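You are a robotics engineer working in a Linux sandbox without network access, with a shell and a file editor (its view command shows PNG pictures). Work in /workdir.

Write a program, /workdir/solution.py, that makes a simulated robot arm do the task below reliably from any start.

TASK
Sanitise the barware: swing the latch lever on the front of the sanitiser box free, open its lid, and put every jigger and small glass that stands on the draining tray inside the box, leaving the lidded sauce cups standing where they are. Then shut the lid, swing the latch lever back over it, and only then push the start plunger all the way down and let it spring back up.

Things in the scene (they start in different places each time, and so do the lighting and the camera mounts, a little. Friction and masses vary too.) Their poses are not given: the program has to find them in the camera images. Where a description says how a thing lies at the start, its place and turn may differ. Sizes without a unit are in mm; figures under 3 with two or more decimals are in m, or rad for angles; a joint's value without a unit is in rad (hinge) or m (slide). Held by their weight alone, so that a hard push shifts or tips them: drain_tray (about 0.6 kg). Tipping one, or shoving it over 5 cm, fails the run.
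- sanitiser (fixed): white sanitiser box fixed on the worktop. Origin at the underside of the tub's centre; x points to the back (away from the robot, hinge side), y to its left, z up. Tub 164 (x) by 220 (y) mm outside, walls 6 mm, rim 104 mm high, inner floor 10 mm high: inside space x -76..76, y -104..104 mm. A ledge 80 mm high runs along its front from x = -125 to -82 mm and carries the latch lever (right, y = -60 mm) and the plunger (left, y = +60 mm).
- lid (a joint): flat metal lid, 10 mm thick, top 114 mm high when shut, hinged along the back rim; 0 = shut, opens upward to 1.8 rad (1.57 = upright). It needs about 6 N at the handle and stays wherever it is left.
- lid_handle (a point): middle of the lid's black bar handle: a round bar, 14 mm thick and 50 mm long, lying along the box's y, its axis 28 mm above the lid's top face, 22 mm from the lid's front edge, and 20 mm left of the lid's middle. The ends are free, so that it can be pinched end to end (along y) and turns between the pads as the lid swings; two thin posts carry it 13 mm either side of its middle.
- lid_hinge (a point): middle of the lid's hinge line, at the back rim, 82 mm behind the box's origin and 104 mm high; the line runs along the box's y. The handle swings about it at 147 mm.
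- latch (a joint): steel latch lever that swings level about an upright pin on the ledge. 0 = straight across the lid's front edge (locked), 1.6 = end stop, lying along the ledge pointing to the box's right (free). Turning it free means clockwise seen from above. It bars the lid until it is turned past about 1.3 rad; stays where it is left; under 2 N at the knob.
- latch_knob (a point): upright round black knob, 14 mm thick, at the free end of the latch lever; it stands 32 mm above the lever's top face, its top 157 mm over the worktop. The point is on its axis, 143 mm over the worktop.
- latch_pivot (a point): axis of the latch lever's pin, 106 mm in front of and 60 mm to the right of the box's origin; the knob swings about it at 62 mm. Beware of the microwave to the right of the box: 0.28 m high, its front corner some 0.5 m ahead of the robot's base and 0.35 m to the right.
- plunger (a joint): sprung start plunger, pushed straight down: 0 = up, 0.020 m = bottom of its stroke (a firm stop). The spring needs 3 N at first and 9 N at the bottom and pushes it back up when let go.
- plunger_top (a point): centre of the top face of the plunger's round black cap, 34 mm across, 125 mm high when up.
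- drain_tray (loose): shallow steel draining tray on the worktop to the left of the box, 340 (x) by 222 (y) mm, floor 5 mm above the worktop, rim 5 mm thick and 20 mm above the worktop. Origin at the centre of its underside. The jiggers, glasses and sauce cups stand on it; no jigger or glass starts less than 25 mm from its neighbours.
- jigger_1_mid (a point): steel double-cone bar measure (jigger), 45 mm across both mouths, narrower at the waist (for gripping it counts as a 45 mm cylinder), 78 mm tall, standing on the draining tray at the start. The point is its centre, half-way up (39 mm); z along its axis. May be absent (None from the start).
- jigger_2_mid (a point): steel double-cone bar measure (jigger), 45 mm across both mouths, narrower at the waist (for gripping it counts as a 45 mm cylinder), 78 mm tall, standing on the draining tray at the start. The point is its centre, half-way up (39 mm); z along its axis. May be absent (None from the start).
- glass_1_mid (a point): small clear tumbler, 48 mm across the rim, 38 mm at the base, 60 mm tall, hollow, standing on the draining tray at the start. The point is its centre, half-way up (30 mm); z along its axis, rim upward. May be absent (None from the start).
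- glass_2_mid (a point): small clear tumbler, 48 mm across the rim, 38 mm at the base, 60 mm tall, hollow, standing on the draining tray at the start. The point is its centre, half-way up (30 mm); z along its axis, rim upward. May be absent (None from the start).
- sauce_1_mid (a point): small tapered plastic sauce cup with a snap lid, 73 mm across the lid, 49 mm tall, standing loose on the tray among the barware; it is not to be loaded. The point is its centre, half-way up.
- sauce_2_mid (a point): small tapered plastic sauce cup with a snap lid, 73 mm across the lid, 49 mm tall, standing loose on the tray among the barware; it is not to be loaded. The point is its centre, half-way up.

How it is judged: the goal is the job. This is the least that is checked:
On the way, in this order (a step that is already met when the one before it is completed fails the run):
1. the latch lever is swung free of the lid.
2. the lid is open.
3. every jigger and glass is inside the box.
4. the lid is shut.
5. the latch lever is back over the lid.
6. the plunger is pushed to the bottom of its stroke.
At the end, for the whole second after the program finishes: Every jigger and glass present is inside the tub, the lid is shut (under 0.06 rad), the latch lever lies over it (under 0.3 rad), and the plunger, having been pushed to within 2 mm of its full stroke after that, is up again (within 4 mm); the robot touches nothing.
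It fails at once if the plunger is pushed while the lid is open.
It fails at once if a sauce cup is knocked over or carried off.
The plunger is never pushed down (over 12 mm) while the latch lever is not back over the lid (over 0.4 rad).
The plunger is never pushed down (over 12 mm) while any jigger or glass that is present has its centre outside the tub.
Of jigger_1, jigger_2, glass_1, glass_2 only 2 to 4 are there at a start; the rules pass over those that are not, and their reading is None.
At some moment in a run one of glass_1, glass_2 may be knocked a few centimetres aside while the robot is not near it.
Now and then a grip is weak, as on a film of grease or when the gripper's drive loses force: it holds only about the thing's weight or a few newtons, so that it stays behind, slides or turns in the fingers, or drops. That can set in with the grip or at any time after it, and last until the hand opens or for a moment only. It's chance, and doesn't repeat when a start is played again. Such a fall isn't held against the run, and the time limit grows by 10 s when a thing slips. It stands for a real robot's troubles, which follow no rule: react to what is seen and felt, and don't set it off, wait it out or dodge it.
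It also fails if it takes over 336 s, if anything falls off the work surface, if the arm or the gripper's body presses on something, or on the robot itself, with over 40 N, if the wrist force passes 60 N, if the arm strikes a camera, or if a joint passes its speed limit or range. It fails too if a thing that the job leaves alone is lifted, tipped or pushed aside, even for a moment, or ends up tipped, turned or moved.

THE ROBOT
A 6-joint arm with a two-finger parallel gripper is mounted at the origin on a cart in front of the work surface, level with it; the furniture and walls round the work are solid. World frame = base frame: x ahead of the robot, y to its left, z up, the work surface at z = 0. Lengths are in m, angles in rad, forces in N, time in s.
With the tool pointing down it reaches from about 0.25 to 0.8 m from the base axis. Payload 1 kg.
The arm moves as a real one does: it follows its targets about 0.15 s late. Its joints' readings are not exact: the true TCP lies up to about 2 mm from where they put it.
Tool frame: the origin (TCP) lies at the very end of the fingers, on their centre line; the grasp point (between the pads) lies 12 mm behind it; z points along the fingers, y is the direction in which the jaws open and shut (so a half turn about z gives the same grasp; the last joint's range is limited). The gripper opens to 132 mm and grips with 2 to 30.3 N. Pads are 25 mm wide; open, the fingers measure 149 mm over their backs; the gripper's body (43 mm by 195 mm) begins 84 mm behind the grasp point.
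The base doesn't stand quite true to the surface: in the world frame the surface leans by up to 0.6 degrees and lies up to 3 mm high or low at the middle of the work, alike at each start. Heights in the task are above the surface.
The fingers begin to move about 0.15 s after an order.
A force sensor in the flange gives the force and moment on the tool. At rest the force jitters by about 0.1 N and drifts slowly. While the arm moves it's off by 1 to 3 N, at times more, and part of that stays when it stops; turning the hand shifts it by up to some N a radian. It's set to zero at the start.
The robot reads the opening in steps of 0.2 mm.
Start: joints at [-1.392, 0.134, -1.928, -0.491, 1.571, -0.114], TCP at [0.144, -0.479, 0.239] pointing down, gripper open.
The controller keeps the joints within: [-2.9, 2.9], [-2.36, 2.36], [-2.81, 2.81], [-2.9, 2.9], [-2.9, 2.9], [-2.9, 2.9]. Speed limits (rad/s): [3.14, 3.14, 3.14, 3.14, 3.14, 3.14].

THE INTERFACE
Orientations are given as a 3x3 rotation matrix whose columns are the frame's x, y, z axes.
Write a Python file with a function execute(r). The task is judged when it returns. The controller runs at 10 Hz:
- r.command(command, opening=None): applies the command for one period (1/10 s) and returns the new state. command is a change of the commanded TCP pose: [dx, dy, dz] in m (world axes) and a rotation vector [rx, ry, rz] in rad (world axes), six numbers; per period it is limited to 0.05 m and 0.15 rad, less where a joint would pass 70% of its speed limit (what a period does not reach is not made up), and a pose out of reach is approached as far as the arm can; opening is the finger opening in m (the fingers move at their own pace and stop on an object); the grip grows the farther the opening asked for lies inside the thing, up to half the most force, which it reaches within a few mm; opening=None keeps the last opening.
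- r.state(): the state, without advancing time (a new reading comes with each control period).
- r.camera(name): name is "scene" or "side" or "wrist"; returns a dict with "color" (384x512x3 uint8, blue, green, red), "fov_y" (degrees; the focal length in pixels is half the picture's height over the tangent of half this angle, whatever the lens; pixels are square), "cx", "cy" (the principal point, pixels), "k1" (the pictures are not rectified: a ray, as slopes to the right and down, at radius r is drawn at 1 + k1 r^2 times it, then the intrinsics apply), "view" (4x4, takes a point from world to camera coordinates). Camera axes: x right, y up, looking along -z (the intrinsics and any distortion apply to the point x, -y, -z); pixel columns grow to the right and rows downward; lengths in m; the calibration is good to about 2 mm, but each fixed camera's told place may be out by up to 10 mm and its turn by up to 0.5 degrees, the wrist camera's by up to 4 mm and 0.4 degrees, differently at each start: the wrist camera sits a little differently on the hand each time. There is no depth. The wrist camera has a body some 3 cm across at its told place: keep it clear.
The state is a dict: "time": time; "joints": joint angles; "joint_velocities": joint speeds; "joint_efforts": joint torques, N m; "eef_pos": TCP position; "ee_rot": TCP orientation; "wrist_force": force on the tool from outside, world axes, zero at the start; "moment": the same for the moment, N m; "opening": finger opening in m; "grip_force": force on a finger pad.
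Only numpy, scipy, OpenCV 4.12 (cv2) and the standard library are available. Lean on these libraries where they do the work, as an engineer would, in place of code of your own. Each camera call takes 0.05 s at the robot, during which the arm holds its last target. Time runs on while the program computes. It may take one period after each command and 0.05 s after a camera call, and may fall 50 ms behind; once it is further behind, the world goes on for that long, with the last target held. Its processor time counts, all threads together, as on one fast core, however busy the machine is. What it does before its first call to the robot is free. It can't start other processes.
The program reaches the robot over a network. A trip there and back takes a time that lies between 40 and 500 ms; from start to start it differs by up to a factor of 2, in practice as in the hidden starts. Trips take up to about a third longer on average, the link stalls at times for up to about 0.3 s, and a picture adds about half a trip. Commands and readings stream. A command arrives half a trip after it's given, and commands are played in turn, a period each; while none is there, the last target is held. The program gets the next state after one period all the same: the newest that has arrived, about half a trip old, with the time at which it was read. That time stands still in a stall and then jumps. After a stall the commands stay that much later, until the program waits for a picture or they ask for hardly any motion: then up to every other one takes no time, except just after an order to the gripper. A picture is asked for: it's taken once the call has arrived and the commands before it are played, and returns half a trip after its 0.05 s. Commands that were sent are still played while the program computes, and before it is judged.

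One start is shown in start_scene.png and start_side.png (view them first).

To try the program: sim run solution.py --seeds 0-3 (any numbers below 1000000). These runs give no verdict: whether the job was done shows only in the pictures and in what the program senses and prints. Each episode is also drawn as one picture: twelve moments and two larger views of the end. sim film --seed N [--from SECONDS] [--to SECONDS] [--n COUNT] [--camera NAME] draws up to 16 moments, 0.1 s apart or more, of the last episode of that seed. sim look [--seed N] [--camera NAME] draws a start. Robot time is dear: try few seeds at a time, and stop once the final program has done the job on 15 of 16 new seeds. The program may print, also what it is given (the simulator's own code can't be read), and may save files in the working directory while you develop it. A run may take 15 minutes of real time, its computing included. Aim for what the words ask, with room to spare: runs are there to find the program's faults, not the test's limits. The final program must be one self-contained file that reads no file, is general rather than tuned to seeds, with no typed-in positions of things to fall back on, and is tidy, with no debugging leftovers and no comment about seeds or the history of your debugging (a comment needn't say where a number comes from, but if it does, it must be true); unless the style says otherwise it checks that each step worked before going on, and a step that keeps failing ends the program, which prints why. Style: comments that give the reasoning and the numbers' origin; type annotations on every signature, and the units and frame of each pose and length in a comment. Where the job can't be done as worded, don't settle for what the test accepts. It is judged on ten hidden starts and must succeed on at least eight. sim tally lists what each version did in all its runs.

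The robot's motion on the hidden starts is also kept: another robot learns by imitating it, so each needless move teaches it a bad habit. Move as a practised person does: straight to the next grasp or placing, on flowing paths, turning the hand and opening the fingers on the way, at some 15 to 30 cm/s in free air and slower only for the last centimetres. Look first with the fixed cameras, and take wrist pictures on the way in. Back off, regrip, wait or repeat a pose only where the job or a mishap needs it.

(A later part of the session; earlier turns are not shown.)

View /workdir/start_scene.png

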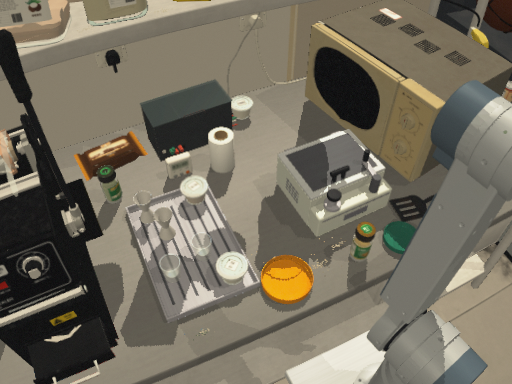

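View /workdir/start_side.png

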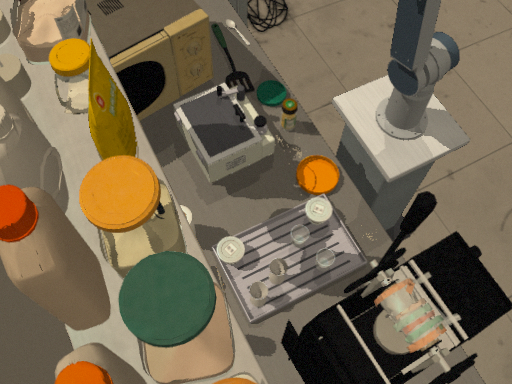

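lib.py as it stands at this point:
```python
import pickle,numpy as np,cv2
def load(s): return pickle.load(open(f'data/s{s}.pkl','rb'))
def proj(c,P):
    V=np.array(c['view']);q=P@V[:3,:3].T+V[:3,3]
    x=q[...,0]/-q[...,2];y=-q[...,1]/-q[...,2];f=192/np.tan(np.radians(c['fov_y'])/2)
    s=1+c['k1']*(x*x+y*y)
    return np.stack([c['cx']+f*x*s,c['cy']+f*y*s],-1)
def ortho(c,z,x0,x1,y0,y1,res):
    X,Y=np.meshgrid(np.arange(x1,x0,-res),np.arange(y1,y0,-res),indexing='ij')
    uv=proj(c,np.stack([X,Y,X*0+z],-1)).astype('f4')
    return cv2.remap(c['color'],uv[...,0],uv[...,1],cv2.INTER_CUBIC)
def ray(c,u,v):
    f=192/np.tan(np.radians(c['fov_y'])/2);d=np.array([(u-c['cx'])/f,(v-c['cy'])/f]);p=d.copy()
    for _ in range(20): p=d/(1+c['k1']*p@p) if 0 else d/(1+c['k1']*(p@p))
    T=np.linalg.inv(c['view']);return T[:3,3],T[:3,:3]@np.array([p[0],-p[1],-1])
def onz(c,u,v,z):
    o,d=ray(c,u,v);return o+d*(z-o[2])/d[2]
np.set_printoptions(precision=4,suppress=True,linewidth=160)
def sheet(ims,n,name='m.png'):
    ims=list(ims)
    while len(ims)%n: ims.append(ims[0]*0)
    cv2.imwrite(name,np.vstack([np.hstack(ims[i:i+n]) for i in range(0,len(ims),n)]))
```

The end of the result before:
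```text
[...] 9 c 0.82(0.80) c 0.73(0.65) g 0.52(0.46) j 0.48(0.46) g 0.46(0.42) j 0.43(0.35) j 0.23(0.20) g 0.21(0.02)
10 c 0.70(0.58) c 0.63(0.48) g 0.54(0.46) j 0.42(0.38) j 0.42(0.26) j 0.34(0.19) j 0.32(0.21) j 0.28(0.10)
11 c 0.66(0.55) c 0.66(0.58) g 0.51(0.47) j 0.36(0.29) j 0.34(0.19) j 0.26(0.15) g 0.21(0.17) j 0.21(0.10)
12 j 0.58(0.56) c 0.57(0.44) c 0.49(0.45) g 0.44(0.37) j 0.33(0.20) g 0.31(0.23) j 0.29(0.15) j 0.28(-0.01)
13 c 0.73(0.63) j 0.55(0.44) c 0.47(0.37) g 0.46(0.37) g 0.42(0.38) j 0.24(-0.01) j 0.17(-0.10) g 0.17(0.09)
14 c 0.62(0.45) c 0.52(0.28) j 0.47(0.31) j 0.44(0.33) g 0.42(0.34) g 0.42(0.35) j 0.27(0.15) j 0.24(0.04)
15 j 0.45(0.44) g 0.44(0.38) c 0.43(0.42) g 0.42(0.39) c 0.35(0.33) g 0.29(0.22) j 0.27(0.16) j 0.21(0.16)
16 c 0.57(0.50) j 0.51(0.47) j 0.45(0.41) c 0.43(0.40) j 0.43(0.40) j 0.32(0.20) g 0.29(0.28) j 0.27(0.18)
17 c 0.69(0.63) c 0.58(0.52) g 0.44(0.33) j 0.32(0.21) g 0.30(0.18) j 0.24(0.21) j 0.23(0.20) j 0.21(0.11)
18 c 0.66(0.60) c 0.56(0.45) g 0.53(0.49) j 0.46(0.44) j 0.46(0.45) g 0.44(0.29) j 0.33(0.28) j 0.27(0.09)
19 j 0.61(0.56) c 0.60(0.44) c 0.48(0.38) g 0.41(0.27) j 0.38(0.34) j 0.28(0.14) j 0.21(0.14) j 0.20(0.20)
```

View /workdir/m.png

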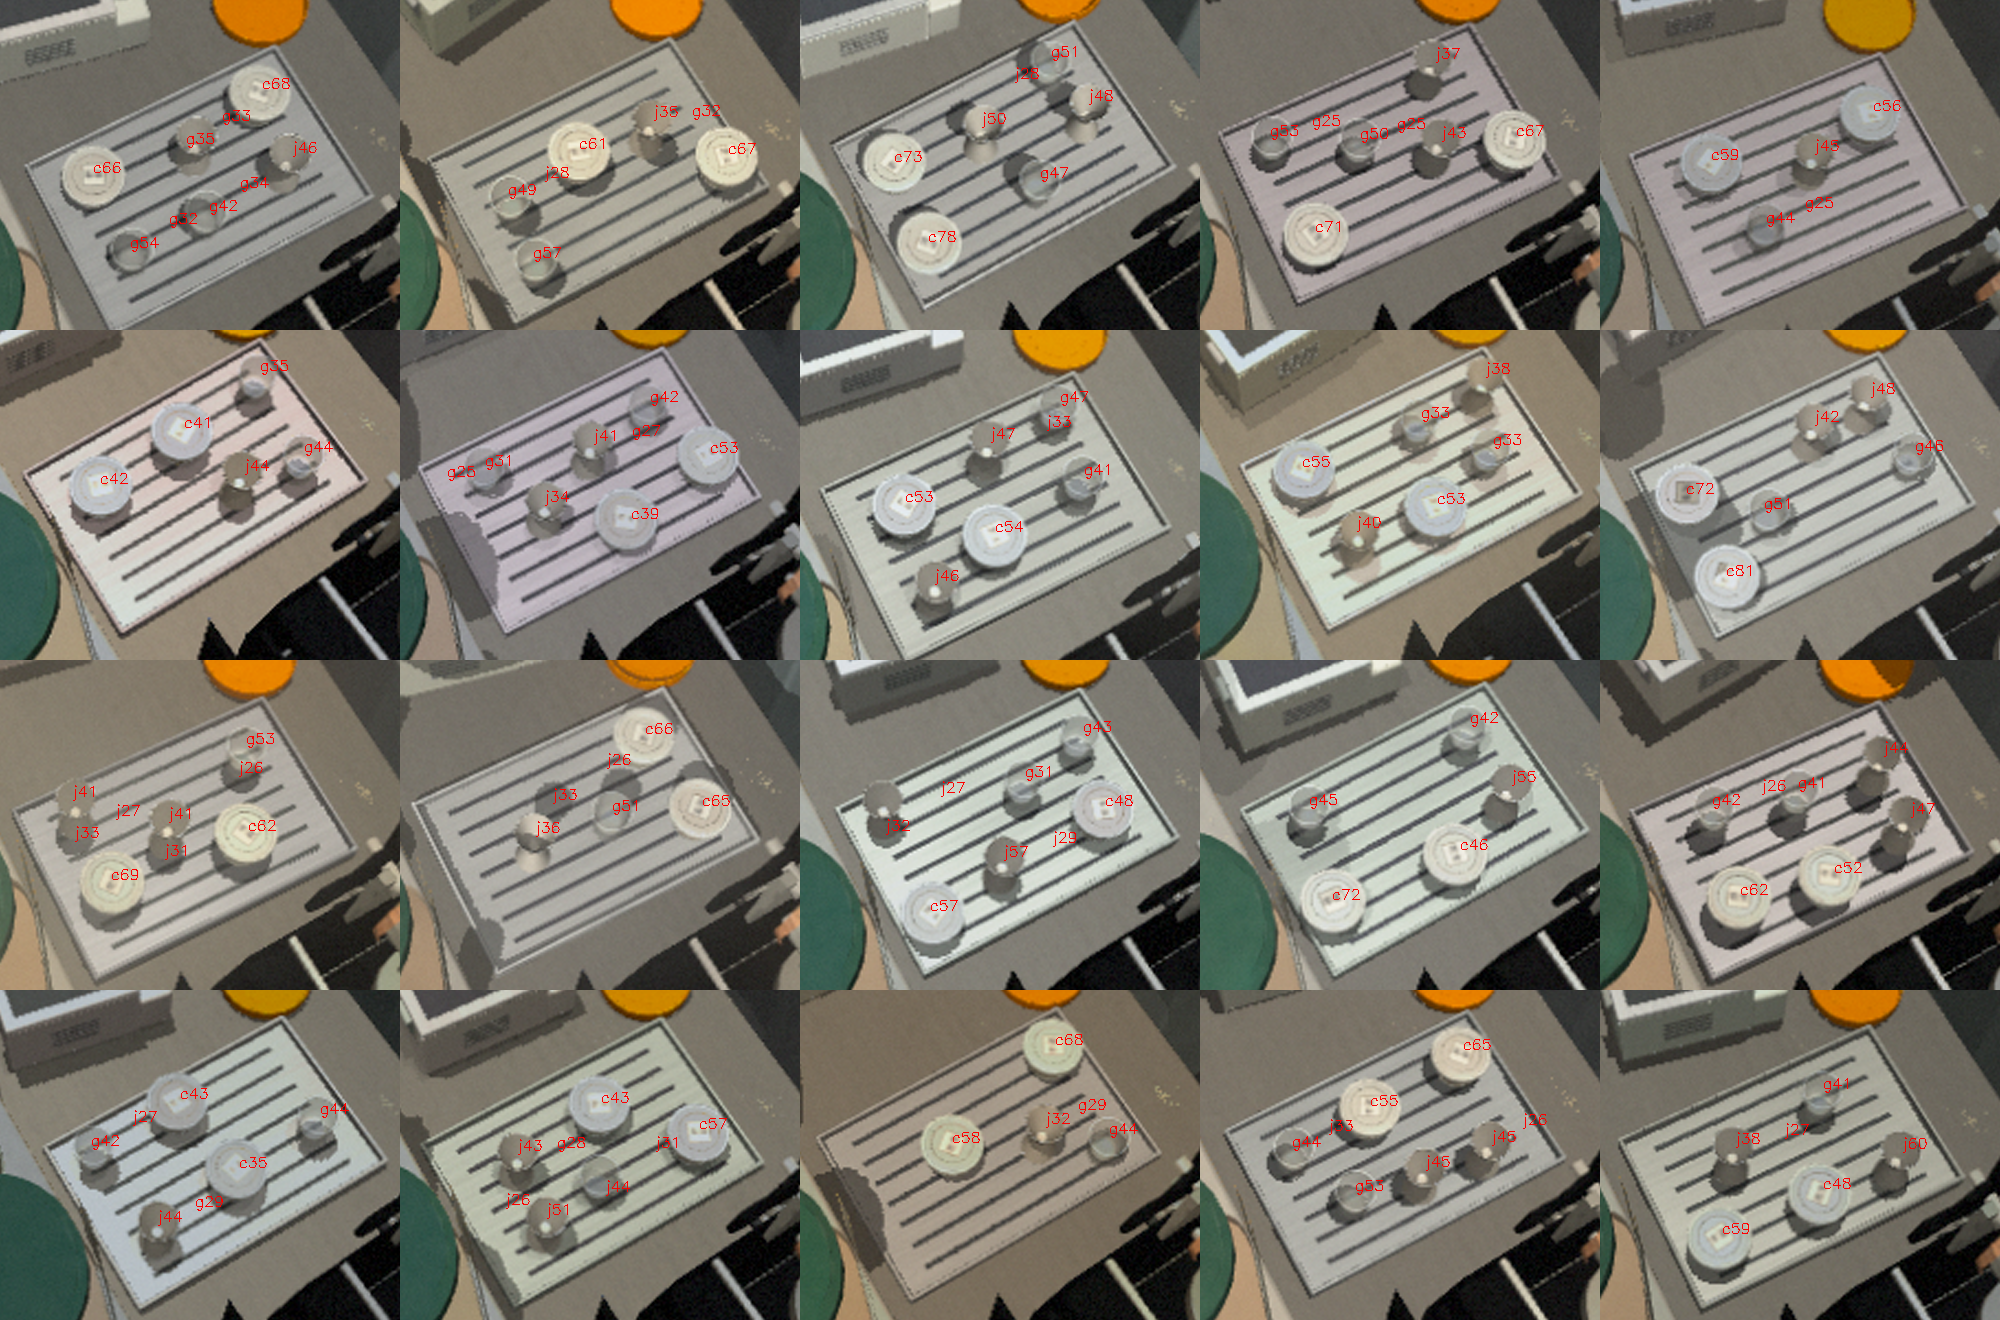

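```bash
cd /workdir; cat > rec.py <<'E'

import pickle as _pk, hashlib as _hl, traceback as _tb
_execute=execute
class _Rec:
    def __init__(s,r): s.r=r;s.log=[];s.pics=[]
    def state(s): return s.r.state()
    def command(s,c,opening=None):
        st=s.r.command(c,opening);s.log.append((np.array(c),opening,st));return st
    def camera(s,n):
        c=s.r.camera(n);s.pics.append((n,c,s.r.state(),len(s.log)));return c
def execute(r):
    R=_Rec(r)
    try:_execute(R)
    except Exception: print(_tb.format_exc())
    h=_hl.md5(np.array([p for p in R.pics if p[0]=='scene'][0][1]['view']).tobytes()).hexdigest()[:6]
    _pk.dump((R.log,R.pics),open(f'data/h_{h}.pkl','wb'));print('HASH',h)
E
cat > go.sh <<'E'
# usage: go.sh seeds files...
s=$1; shift; cat "$@" rec.py > dev.py; sim run dev.py --seeds $s > out.txt 2>&1; grep -v HASH out.txt
awk '/^seed/{s=$2;sub(":","",s)} /HASH/{print "mv data/h_"$2".pkl data/r"s".pkl"}' out.txt | sh
E
cat > m0.py <<'E'
def hand_rot(yaw,lean): return Rot.from_euler('ZYX',[yaw,-lean,np.pi]).as_matrix()
class Arm:
    def __init__(s,r):
        s.r=r;s.st=r.state();s.R=np.array(s.st['ee_rot']);s.pose=np.r_[s.st['eef_pos'],np.arctan2(s.R[1,0],s.R[0,0]),0]
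    def step(s,p,op=None):
        R=hand_rot(*p[3:]);s.st=s.r.command(np.r_[p[:3]-s.pose[:3],Rot.from_matrix(R@s.R.T).as_rotvec()],op);s.pose=np.array(p);s.R=R
    def move(s,way,op=None,speed=.28,blend=.04,slow=0):
        W=np.array([1,1,1,.25,.35]);P=np.array([s.pose,*way])*W;pts=[P[0]]
        for a,b,c in zip(P,P[1:],P[2:]):
            u=b+(a-b)*min(.5,blend/(np.linalg.norm(a-b)+1e-9));v=b+(c-b)*min(.5,blend/(np.linalg.norm(c-b)+1e-9));t=np.linspace(0,1,12)[:,None]
            pts+=list((1-t)**2*u+2*t*(1-t)*b+t*t*v)
        pts=np.array(pts+[P[-1]]);L=np.r_[0,np.cumsum(np.linalg.norm(np.diff(pts,axis=0),axis=1))]
        e=np.linspace(0,L[-1],400);m=(e[1:]+e[:-1])/2;rem=L[-1]-m
        v=np.minimum(speed,np.sqrt(2*.7*np.minimum(m,rem)))
        if slow:v=np.minimum(v,np.sqrt(.07**2+1.4*np.maximum(rem-slow,0)))
        T=np.r_[0,np.cumsum(np.diff(e)/v)];n=int(np.ceil(T[-1]*10))
        for d in np.interp(np.linspace(0,T[-1],n+1)[1:],T,e): s.step(np.array([np.interp(d,L,c) for c in pts.T])/W,op)
    def wait(s,n,op=None):
        for _ in range(n):s.step(s.pose,op)
def fingers():
    w,z0,z1,yi=.011,-.002,-.042,.066;E=[]
    for s in(1,-1): E+=[seg((-w,s*yi,z0),(w,s*yi,z0),(0,-s,0),.001),seg((-w,s*yi,z0),(-w,s*yi,z1),(-1,0,0),.002)]
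    return np.vstack(E+[seg((w,-yi-.003,z0),(w,-yi-.003,z1),(1,0,0),.002)])
def execute(r):
    np.set_printoptions(precision=4,suppress=True);cv2.setNumThreads(1)
    PAN=rect(.068,.096,.1145,1);LID=np.vstack([PAN,rect(.082,.110,.114,-1)])
    A=Arm(r);pics=[Picture(r.camera(n)) for n in('scene','side','wrist')]
    T=np.eye(4);T[:3,:3]=A.st['ee_rot'];T[:3,3]=A.st['eef_pos'];w=pics[2];w.view=w.view@T;F=fingers()
    q,f=fit(w,lambda q:placed(F,np.r_[q,0]),np.zeros(3),np.full(3,.004),[14,6,2]);fix=np.eye(4);fix[:3,3]=w.view[:3,:3]@q;print('cal',q,f)
    sig=np.array([.02,.02,1e-5,.1]);b=search(pics[0],LID,np.arange(-.4,.41,.05))[1];b,_=fit(pics[0],lambda q:placed(PAN,q),b,sig,[3,2]);print(b)
    def P(x,y,z,yaw,lean,depth=0):
        return np.r_[rot_z(b[3])@[x,y,z]+b[:3]+hand_rot(b[3]+yaw,lean)[:,2]*depth,b[3]+yaw,lean]
    L=.46;up=lambda p,h:p+[0,0,h,0,0]
    knob=lambda a:P(-.106+.062*np.cos(a),-.06-.062*np.sin(a),.147,-.38-a,L,.012)
    han=lambda a:P(.082-.147*np.cos(a+.2615),.02,.104+.147*np.sin(a+.2615),0,L,.015)
    def look(n):
        nonlocal b
        w=Picture(r.camera('wrist'),fix);q,f=fit(w,lambda q:placed(PAN,q),b,np.array([.02,.02,.004,.1]),[14,6,2]);print(n,q,f,r.state()['eef_pos']-A.pose[:3]);return q
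    A.move([up(knob(0),.09)],.06);b=look('k');b=look('k');b[2]=0
    A.move([knob(0)],.04,slow=.02);A.wait(7,.006);A.move([knob(a) for a in np.linspace(.1,1.53,15)],speed=.22);A.wait(4,.04)
    A.move([up(A.pose,.06),up(han(0),.06)],.07);look('h')
    A.move([han(0)],slow=.02);A.wait(7,.04);A.move([han(a) for a in np.linspace(.1,1.5,15)],speed=.15);A.wait(4,.07)
    r.camera('wrist');r.camera('scene');r.camera('side')
    A.move([A.pose+[-.02,0,.05,0,0],P(0,.08,.29,0,L),[.50,.23,.26,0,.38]],blend=.02);r.camera('wrist');r.camera('scene');r.camera('side')
    A.move([[.45,.23,.16,0,.15]]);r.camera('wrist')
    A.move([[.58,.23,.16,0,.38]]);r.camera('wrist')
    A.move([P(0,.16,.29,0,L),han(1.5)+[-.02,0,.05,0,0]]);r.camera('wrist')
    A.move([han(1.5)],slow=.02);A.wait(7,.04);A.move([han(a) for a in np.linspace(1.4,0,15)],speed=.15,slow=.02);A.wait(4,.07)
    A.move([up(A.pose,.06),up(knob(1.53),.06)]);r.camera('wrist')
    A.move([knob(1.53)],.04,slow=.02);A.wait(7,.006);A.move([knob(a) for a in np.linspace(1.4,.03,15)],speed=.22);A.wait(4,.04)
    pl=lambda z:P(-.104,.06,z,-1.,0)
    A.move([up(A.pose,.06),pl(.19)]);look('p');r.camera('scene');r.camera('side')
E
time sh go.sh 5-6 v0.py m0.py
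```

```text
seed 5: ran (35.24 s, 0.12 s of it while the program computed)
  peaks (forces smoothed over 0.04 s; joint_speed as a share of its limit): {'wrist_N': 40.93, 'joint_speed': 0.32}
  printed:
    cal [ 0.0041 -0.      0.001 ] 1.0
    [ 0.6072 -0.0965 -0.     -0.0848]
    k [ 0.6029 -0.0971 -0.0052 -0.0847] 0.8658536585365854 [-0.0029 -0.0016  0.0011]
    k [ 0.6026 -0.0972 -0.0052 -0.0845] 0.8048780487804879 [-0.0004 -0.001   0.0012]
    h [ 0.6031 -0.0981 -0.0048 -0.0886] 0.8902439024390244 [-0.0004 -0.0015  0.0047]
    p [ 0.6034 -0.0973 -0.0047 -0.0895] 0.6280487804878049 [-0.0015 -0.0047 -0.0041]
seed 6: stopped at 5.03 s: the force at the wrist passed 60 N (5.03 s, 0.12 s of it while the program computed)
  peaks (forces smoothed over 0.04 s; joint_speed as a share of its limit): {'wrist_N': 61.37, 'joint_speed': 0.19}
  printed:
    cal [ 0.0008  0.0003 -0.0037] 0.9807692307692307
    [ 0.5887 -0.1152 -0.     -0.0509]
    k [ 0.5779 -0.1174 -0.0049 -0.044 ] 0.7804878048780488 [-0.0024 -0.0011  0.0012]
    k [ 0.5779 -0.1173 -0.0052 -0.0454] 0.7439024390243902 [-0.0003 -0.0009  0.0012]
seed 5 drawn, picture: /workdir/pics/film_22_5.png
seed 6 drawn, picture: /workdir/pics/film_22_6.png
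2 run

real	1m18.856s
user	0m0.070s
sys	0m0.019s
```

```bash
cd /workdir; cat >> lib.py <<'E'
def run(s): return pickle.load(open(f'data/r{s}.pkl','rb'))
def dump(s,t0=0,t1=999,k=1):
    log,_=run(s);p=np.array([.1442,-.4781,.2376])
    for i,(c,o,st) in enumerate(log):
        p=p+c[:3]
        if t0<=st['time']<=t1 and i%k==0: print('%.2f'%st['time'],(p*1e3).round(0),(st['eef_pos']*1e3).round(1),st['wrist_force'].round(1),o,'%.1f %.1f'%(st['opening']*1e3,st['grip_force']))
E
python3 -c "
from lib import *
dump(5,3.5,14.5);dump(5,24,36,2)
sheet([p[1]['color'] for p in run(5)[1][3:]],4)"; ls data/r*
```

View /workdir/m.png

View /workdir/pics/film_22_6.png

```text
3.92 [ 563. -155.  222.] [ 562.8 -156.   227.4] [-3.7 -1.2 -1.8] 0.04 60.0 0.0
4.03 [ 562. -155.  212.] [ 563.1 -156.   227.2] [-3.6 -1.1 -1.5] 0.04 60.0 0.0
4.12 [ 561. -155.  195.] [ 564.2 -156.1  226. ] [-3.8 -0.7 -1.2] 0.04 54.7 0.0
4.22 [ 560. -155.  175.] [ 565.1 -156.5  219.3] [-2.8 -0.9 -0.5] 0.04 42.1 0.0
4.32 [ 560. -155.  161.] [ 564.3 -156.2  204.5] [-3.5 -0.8 -0.9] 0.04 40.3 0.0
4.42 [ 559. -155.  154.] [ 563.2 -155.8  185.9] [-2.6 -0.2 -1.3] 0.04 40.1 0.0
4.51 [ 559. -156.  147.] [ 562.1 -155.4  170.5] [-3.8 -0.3 -1.9] 0.04 40.1 0.0
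4.62 [ 559. -156.  140.] [ 561.4 -155.1  158.1] [-2.5 -0.2 -1.7] 0.04 40.1 0.0
4.72 [ 558. -156.  136.] [ 560.9 -154.9  151.3] [-3.1 -0.8 -1.4] 0.04 40.1 0.0
4.82 [ 558. -156.  136.] [ 560.3 -154.5  145.1] [-3.4 -0.3 -2.3] 0.006 40.1 0.0
4.92 [ 558. -156.  136.] [ 559.4 -154.8  139.3] [-3.6 -0.3 -2.2] 0.006 40.1 0.0
5.02 [ 558. -156.  136.] [ 559.  -155.4  137.6] [-3.2 -0.2 -1.5] 0.006 36.1 0.0
5.12 [ 558. -156.  136.] [ 558.6 -156.5  137.6] [-9.5 -6.3 -1.3] 0.006 14.3 5.2
5.22 [ 558. -156.  136.] [ 558.5 -156.9  137.7] [-6.2 -1.5 -0.1] 0.006 13.7 15.1
5.31 [ 558. -156.  136.] [ 558.5 -156.9  137.7] [-6.  -2.3 -0.3] 0.006 13.7 15.1
5.42 [ 558. -156.  136.] [ 558.5 -156.9  137.7] [-6.6 -2.6 -0. ] 0.006 13.7 15.1
5.52 [ 558. -157.  136.] [ 558.5 -156.9  137.6] [-6.4 -2.8  0.3] None 13.7 15.1
5.62 [ 558. -160.  136.] [ 558.5 -156.9  137.6] [-7.2 -2.7  2. ] None 13.7 15.1
5.72 [ 557. -164.  136.] [ 558.4 -157.2  137.6] [-4.5  0.6  2.6] None 13.7 15.2
5.83 [ 555. -170.  136.] [ 557.9 -160.   137.8] [ 4.4 -0.1  0.9] None 13.7 15.1
5.92 [ 553. -175.  136.] [ 557.2 -163.7  137.8] [3.3 0.7 0.9] None 13.7 15.1
6.02 [ 551. -180.  136.] [ 555.9 -168.6  137.6] [2.3 1.4 2.1] None 13.7 15.1
6.12 [ 548. -185.  136.] [ 554.2 -174.   137.3] [-1.8  3.2  7.7] None 13.7 15.1
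6.22 [ 544. -189.  136.] [ 551.9 -179.8  136.8] [-7.5  5.6 15. ] None 13.7 15.2
6.32 [ 541. -194.  136.] [ 549.4 -184.2  136.8] [-7.2  6.2 14.3] None 13.7 15.2
6.42 [ 537. -198.  136.] [ 546.  -189.3  136.8] [-6.   6.7 14.3] None 13.7 15.2
6.52 [ 532. -201.  136.] [ 542.8 -193.3  136.7] [-5.6  6.7 14.7] None 13.7 15.2
6.62 [ 528. -204.  136.] [ 538.7 -197.7  136.6] [-4.8  7.6 15. ] None 13.7 15.2
6.71 [ 523. -207.  136.] [ 535.2 -200.8  136.6] [-4.9  7.4 15.4] None 13.7 15.2
6.83 [ 518. -210.  136.] [ 530.1 -204.8  136.5] [-4.5  7.4 14.6] None 13.7 15.2
6.92 [ 513. -212.  136.] [ 525.8 -207.5  136.5] [-2.9  6.5 13.9] None 13.7 15.1
7.02 [ 507. -213.  136.] [ 521.1 -209.9  136.6] [-0.8  3.2 12.3] None 13.7 15.2
7.12 [ 502. -214.  136.] [ 515.9 -212.   136.7] [ 1.4 -2.3 10.2] None 13.7 15.2
7.22 [ 496. -215.  136.] [ 511.1 -213.6  136.7] [ 1.7 -3.  10. ] None 13.7 15.2
7.33 [ 491. -215.  136.] [ 505.2 -215.1  136.6] [ 1.9 -3.  10.6] None 13.7 15.1
7.42 [ 488. -215.  136.] [ 499.6 -216.1  136.6] [ 1.9 -3.7 10.2] None 13.7 15.1
7.53 [ 487. -215.  136.] [ 494.7 -216.5  136.6] [ 1.7 -3.6  9.8] None 13.7 15.1
7.62 [ 487. -215.  136.] [ 491.  -216.6  136.5] [ 2.  -3.3  8.8] 0.04 13.7 15.1
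7.72 [ 487. -215.  136.] [ 488.9 -216.6  136.5] [ 2.1 -2.9  8.9] 0.04 13.7 15.1
7.82 [ 487. -215.  136.] [ 487.6 -215.1  134.9] [ 2.7  3.  -4.1] 0.04 16.5 0.0
7.92 [ 487. -215.  136.] [ 486.7 -214.6  134.2] [ 3.5  1.4 -1.8] 0.04 34.4 0.0
8.02 [ 487. -215.  141.] [ 486.4 -214.5  134. ] [ 3.4  1.8 -1.9] 0.07 39.3 0.0
8.12 [ 487. -215.  152.] [ 486.2 -214.5  134.8] [ 3.3  1.7 -2.3] 0.07 39.9 0.0
8.22 [ 487. -215.  170.] [ 485.4 -214.2  137.4] [ 2.8  1.4 -3.1] 0.07 42.8 0.0
8.32 [ 489. -211.  190.] [ 485.7 -214.3  147. ] [ 3.3  2.1 -2.3] 0.07 63.3 0.0
8.42 [ 492. -204.  196.] [ 486.4 -214.5  160.9] [ 3.2  1.9 -3.1] 0.07 69.0 0.0
8.53 [ 495. -196.  195.] [ 488.  -214.6  181.1] [ 2.6  1.4 -2.2] 0.07 69.9 0.0
8.62 [ 499. -189.  195.] [ 492.4 -211.   195.4] [ 2.8  2.  -0.9] 0.07 69.9 0.0
8.71 [ 502. -181.  194.] [ 495.1 -205.5  199. ] [ 3.1  1.1 -1.5] 0.07 70.1 0.0
8.81 [ 506. -173.  194.] [ 497.5 -197.6  198.2] [ 1.8  2.3 -1.7] 0.07 70.1 0.0
8.92 [ 509. -166.  194.] [ 501.1 -189.1  197.5] [ 1.1  2.1 -1.7] 0.07 70.1 0.0
9.03 [ 513. -158.  193.] [ 504.9 -180.8  197.2] [-0.   2.1 -1.6] 0.07 70.1 0.0
9.12 [ 516. -150.  193.] [ 508.2 -173.8  197.7] [-0.4  2.5 -1. ] 0.07 70.1 0.0
9.22 [ 520. -143.  192.] [ 511.9 -166.2  198.9] [-0.9  1.8 -2.1] 0.07 70.1 0.0
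9.31 [ 523. -135.  192.] [ 515.3 -159.2  199.6] [-1.1  1.5 -1.4] 0.07 70.1 0.0
9.43 [ 526. -127.  192.] [ 519.3 -150.2  199.1] [-2.   1.6 -2.1] 0.07 70.1 0.0
9.51 [ 530. -120.  191.] [ 522.2 -143.9  198.7] [-2.   0.6 -1.7] 0.07 70.1 0.0
9.61 [ 533. -112.  191.] [ 525.7 -136.2  198.2] [-2.   0.5 -0.6] 0.07 70.1 0.0
9.72 [ 537. -104.  190.] [ 529.8 -127.2  197.7] [-1.6  0.5 -1.9] 0.07 70.1 0.0
9.82 [540. -97. 190.] [ 533.1 -119.6  197.3] [-3.6 -0.2 -1.9] 0.07 70.1 0.0
9.93 [544. -89. 189.] [ 537.1 -110.2  196.8] [-3.   0.1 -1.6] 0.07 70.1 0.0
10.02 [547. -82. 189.] [ 540.5 -101.9  196.4] [-3.5 -1.1 -1.2] 0.07 70.1 0.0
10.12 [549. -77. 189.] [544.2 -93.3 195.9] [-3.5 -1.2 -1.5] 0.07 70.1 0.0
10.22 [551. -74. 189.] [546.5 -86.7 194.8] [-3.3 -1.9 -1.7] 0.07 70.1 0.0
10.32 [551. -73. 189.] [548.  -80.7 193.5] [-4.  -2.  -1.8] 0.07 70.1 0.0
10.62 [551. -73. 185.] [551.2 -73.5 192.3] [-3.8 -2.4 -1.9] None 70.1 0.0
10.72 [551. -73. 176.] [551.1 -73.2 190.6] [-3.6 -2.7 -1.4] None 70.1 0.0
10.82 [551. -73. 162.] [551.8 -73.4 187.5] [-3.8 -2.1 -0.9] None 70.1 0.0
10.91 [551. -73. 151.] [553.2 -73.8 182.9] [-4.4 -2.6 -0.8] None 70.1 0.0
11.01 [551. -73. 144.] [553.7 -74.  171.6] [-3.7 -2.4 -1.3] None 70.1 0.0
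11.12 [551. -73. 138.] [553.  -73.8 157.1] [-3.5 -2.4 -2.3] None 70.1 0.0
11.22 [551. -73. 132.] [552.6 -73.8 149.3] [-3.3 -2.9 -1.8] None 70.1 0.0
11.32 [551. -73. 129.] [552.2 -73.6 142.7] [-3.4 -2.5 -1.5] None 70.1 0.0
11.42 [551. -73. 129.] [551.9 -73.5 136.8] [-3.7 -1.9 -1.4] 0.04 70.1 0.0
11.51 [551. -73. 129.] [551.5 -73.4 132. ] [-3.9 -2.4 -1.8] 0.04 70.1 0.0
11.62 [551. -73. 129.] [551.3 -73.3 129.8] [-3.7 -2.3 -1.6] 0.04 66.1 0.0
11.72 [551. -73. 129.] [551.4 -73.8 129.9] [-1.3 -6.4 -3. ] 0.04 50.0 15.4
11.82 [551. -73. 129.] [551.4 -73.9 129.9] [-1.9 -4.7 -3.7] 0.04 50.0 15.2
11.92 [551. -73. 129.] [551.4 -73.9 129.9] [-3.1 -4.8 -2.9] 0.04 50.0 15.2
12.02 [551. -73. 129.] [551.4 -73.9 129.9] [-2.8 -4.8 -1.9] 0.04 50.0 15.2
12.11 [552. -73. 133.] [551.4 -73.9 129.9] [-3.2 -4.7 -1.5] None 50.0 15.2
12.22 [556. -73. 143.] [551.4 -73.9 129.9] [-3.6 -4.8 -1.5] None 50.0 15.2
12.32 [562. -74. 156.] [551.2 -73.8 129.9] [11.7 -7.5 -8.4] None 50.0 15.2
12.42 [569. -74. 169.] [551.9 -73.9 132.9] [  7.6  -4.9 -10.9] None 50.0 15.2
12.51 [577. -75. 181.] [554.3 -74.2 140.7] [-3.2 -0.3 -8.7] None 50.0 15.2
12.62 [587. -76. 192.] [559.3 -74.6 152.7] [-19.3   0.3  -1. ] None 50.0 15.1
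12.72 [597. -77. 202.] [566.4 -75.3 165. ] [-26.9   2.3   5.1] None 50.0 15.1
12.82 [609. -78. 211.] [577.3 -76.4 179.4] [-25.8   2.    7.5] None 50.0 15.1
12.92 [621. -79. 219.] [587.8 -77.3 190.7] [-23.5   1.7   8.4] None 50.0 15.1
13.02 [634. -80. 225.] [599.8 -78.4 201.7] [-18.7   0.8   6.1] None 50.0 15.1
13.11 [648. -81. 230.] [610.3 -79.4 210.2] [-10.6   0.   -3.2] None 50.0 15.1
13.22 [662. -82. 234.] [625.5 -80.8 219.9] [-11.6   0.6  -0.1] None 50.0 15.1
13.31 [676. -83. 236.] [637.  -81.8 225.6] [-11.1   0.4   0.9] None 50.0 15.1
13.41 [691. -85. 237.] [651.2 -83.  231.1] [-11.    0.5   2.6] None 50.0 15.1
13.53 [706. -86. 237.] [668.2 -84.5 235.6] [-10.1  -0.1   3.3] None 50.0 15.1
13.62 [716. -87. 235.] [681.7 -85.7 237.6] [-9.5  0.5  3.3] None 50.0 15.1
13.72 [720. -87. 235.] [697.5 -87.1 238.4] [-7.8  0.   3.7] None 50.0 15.1
13.82 [720. -87. 235.] [708.8 -88.1 237.9] [-7.3  0.   3.8] 0.07 50.0 15.1
13.93 [720. -87. 235.] [716.7 -88.8 237.1] [-6.9  0.2  4.5] 0.07 50.0 15.1
14.01 [720. -87. 235.] [718.5 -89.3 236.2] [-3.8 -2.4 -1.2] 0.07 51.6 0.0
14.12 [720. -87. 235.] [718.4 -89.6 233.6] [-3.9 -2.4 -1.6] 0.07 67.0 0.0
24.01 [596. -76. 200.] [628.  -81.  219.5] [  2.2 -12.4  -8. ] None 50.0 15.2
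24.21 [576. -75. 179.] [603.3 -78.7 202.8] [  7.8 -12.8 -12.3] None 50.0 15.2
24.40 [561. -74. 154.] [584.1 -77.  186.8] [ 16.  -13.1 -15.7] None 50.0 15.2
24.61 [555. -73. 139.] [568.9 -75.6 165.5] [  5.  -10.4  -4.2] None 50.0 15.2
24.80 [551. -73. 129.] [560.9 -74.8 148.9] [ 0.3 -9.7 -1.2] None 50.0 15.2
24.99 [551. -73. 129.] [556.7 -74.4 137.3] [ 0.3 -9.8 -0.8] 0.07 50.0 15.2
25.19 [551. -73. 129.] [554.  -72.3 132. ] [-3.2 -2.8 -1.6] 0.07 66.4 0.0
25.41 [551. -73. 144.] [552.3 -71.9 130.5] [-3.6 -2.2 -1.4] None 69.9 0.0
25.61 [550. -76. 182.] [550.5 -72.6 138.1] [-3.9 -2.1 -2.5] None 70.1 0.0
25.80 [543. -91. 190.] [548.  -75.  168.2] [-3.3 -2.7 -2.1] None 70.1 0.0
26.01 [ 536. -106.  190.] [543.1 -90.7 187.7] [-3.1 -1.6 -1.8] None 70.1 0.0
26.20 [ 529. -122.  191.] [ 536.  -105.3  188.1] [-3.4  0.  -1.4] None 70.1 0.0
26.40 [ 522. -137.  192.] [ 528.  -120.3  187.8] [-2.7  0.4 -1.5] None 70.1 0.0
26.60 [ 515. -152.  193.] [ 521.1 -135.4  188.6] [-1.7  1.7 -2.3] None 70.1 0.0
26.81 [ 508. -168.  194.] [ 514.5 -148.9  189.4] [-1.7  1.8 -1.9] None 70.1 0.0
27.01 [ 501. -183.  195.] [ 508.  -163.3  190.2] [ 0.1  2.9 -2.2] None 70.1 0.0
27.21 [ 494. -198.  195.] [ 501.1 -178.5  191. ] [ 0.4  3.2 -1.1] None 70.1 0.0
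27.41 [ 489. -210.  196.] [ 494.4 -193.8  192.9] [ 2.1  2.1 -2.2] None 70.1 0.0
27.61 [ 487. -215.  196.] [ 489.3 -206.9  196.9] [ 2.6  1.4 -1.8] None 70.1 0.0
28.01 [ 487. -215.  184.] [ 486.7 -214.7  196.9] [ 3.   1.7 -1.3] 0.04 70.1 0.0
28.20 [ 487. -215.  159.] [ 489.5 -215.9  190.6] [ 3.3  1.9 -0.7] 0.04 46.7 0.0
28.41 [ 487. -215.  146.] [ 488.  -215.5  164.7] [ 3.5  1.6 -1.4] 0.04 40.1 0.0
28.60 [ 487. -215.  136.] [ 487.7 -215.5  150. ] [ 2.4  2.2 -1.7] 0.04 40.1 0.0
28.80 [ 487. -215.  136.] [ 487.1 -215.4  139.1] [ 2.4  1.6 -1.9] 0.006 40.1 0.0
29.01 [ 487. -215.  136.] [ 487.4 -215.7  137.7] [ 4.8 -1.1 -3. ] 0.006 14.3 1.5
29.21 [ 487. -215.  136.] [ 487.4 -215.7  137.7] [ 4.   1.2 -2.9] 0.006 13.7 15.1
29.41 [ 488. -215.  136.] [ 487.3 -215.7  137.7] [ 4.4  0.8 -2.1] None 13.7 15.1
29.61 [ 496. -215.  136.] [ 488.3 -215.9  137.5] [2.1 4.8 0.8] None 13.7 15.1
29.80 [ 507. -213.  136.] [ 494.  -216.   137.4] [ 0.5 11.   2.6] None 13.7 15.1
30.00 [ 517. -210.  136.] [ 504.2 -214.9  137.4] [-0.3 11.8  5.4] None 13.7 15.1
30.21 [ 527. -205.  136.] [ 510.4 -214.   136.5] [-29.5  15.   20. ] None 20.3 15.2
30.39 [ 536. -198.  136.] [ 518.9 -211.3  136.4] [-32.4  13.6  19.8] None 36.1 15.1
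30.60 [ 544. -190.  136.] [ 527.6 -205.7  135.9] [-34.9  10.3  18.9] None 54.5 15.1
30.80 [ 550. -181.  136.] [ 535.1 -197.7  135. ] [-37.3   4.9  16.2] None 73.6 15.1
31.00 [ 555. -171.  136.] [ 540.5 -189.5  133.5] [-39.1   0.4  11.4] None 90.4 15.1
31.20 [ 557. -162.  136.] [ 544.4 -181.3  131.9] [-39.3  -6.3   6.1] None 105.2 14.9
31.39 [ 558. -158.  136.] [ 546.8 -173.6  130.8] [-39.  -11.2   3.2] None 117.1 14.9
31.61 [ 558. -158.  136.] [ 547.8 -169.   130.4] [-38.7 -14.7   1.7] 0.04 123.5 15.0
31.80 [ 558. -158.  136.] [ 547.7 -168.7  130.2] [-39.2 -14.8   1.3] 0.04 123.7 15.0
32.01 [ 558. -158.  152.] [ 547.6 -168.7  130.2] [-39.4 -14.8   1.7] None 123.5 15.0
32.20 [ 556. -152.  190.] [ 546.3 -166.4  132.7] [ -8.8 -32.4 -28.2] None 125.5 15.3
32.41 [ 545. -125.  195.] [ 552.6 -157.1  172.5] [-3.2 -1.4 -1.8] None 45.6 0.0
32.60 [533. -98. 193.] [ 544.9 -135.3  188.6] [-2.3 -0.7 -0.9] None 40.1 0.0
32.80 [522. -71. 192.] [ 533.5 -107.8  187.7] [-0.5 -0.3 -2. ] None 40.1 0.0
32.99 [511. -45. 191.] [522.6 -82.3 186.8] [-1.3  0.2 -0.3] None 40.1 0.0
33.20 [505. -31. 190.] [511.4 -55.2 185.8] [-0.3 -1.1 -0.7] None 40.1 0.0
data/r5.pkl
```

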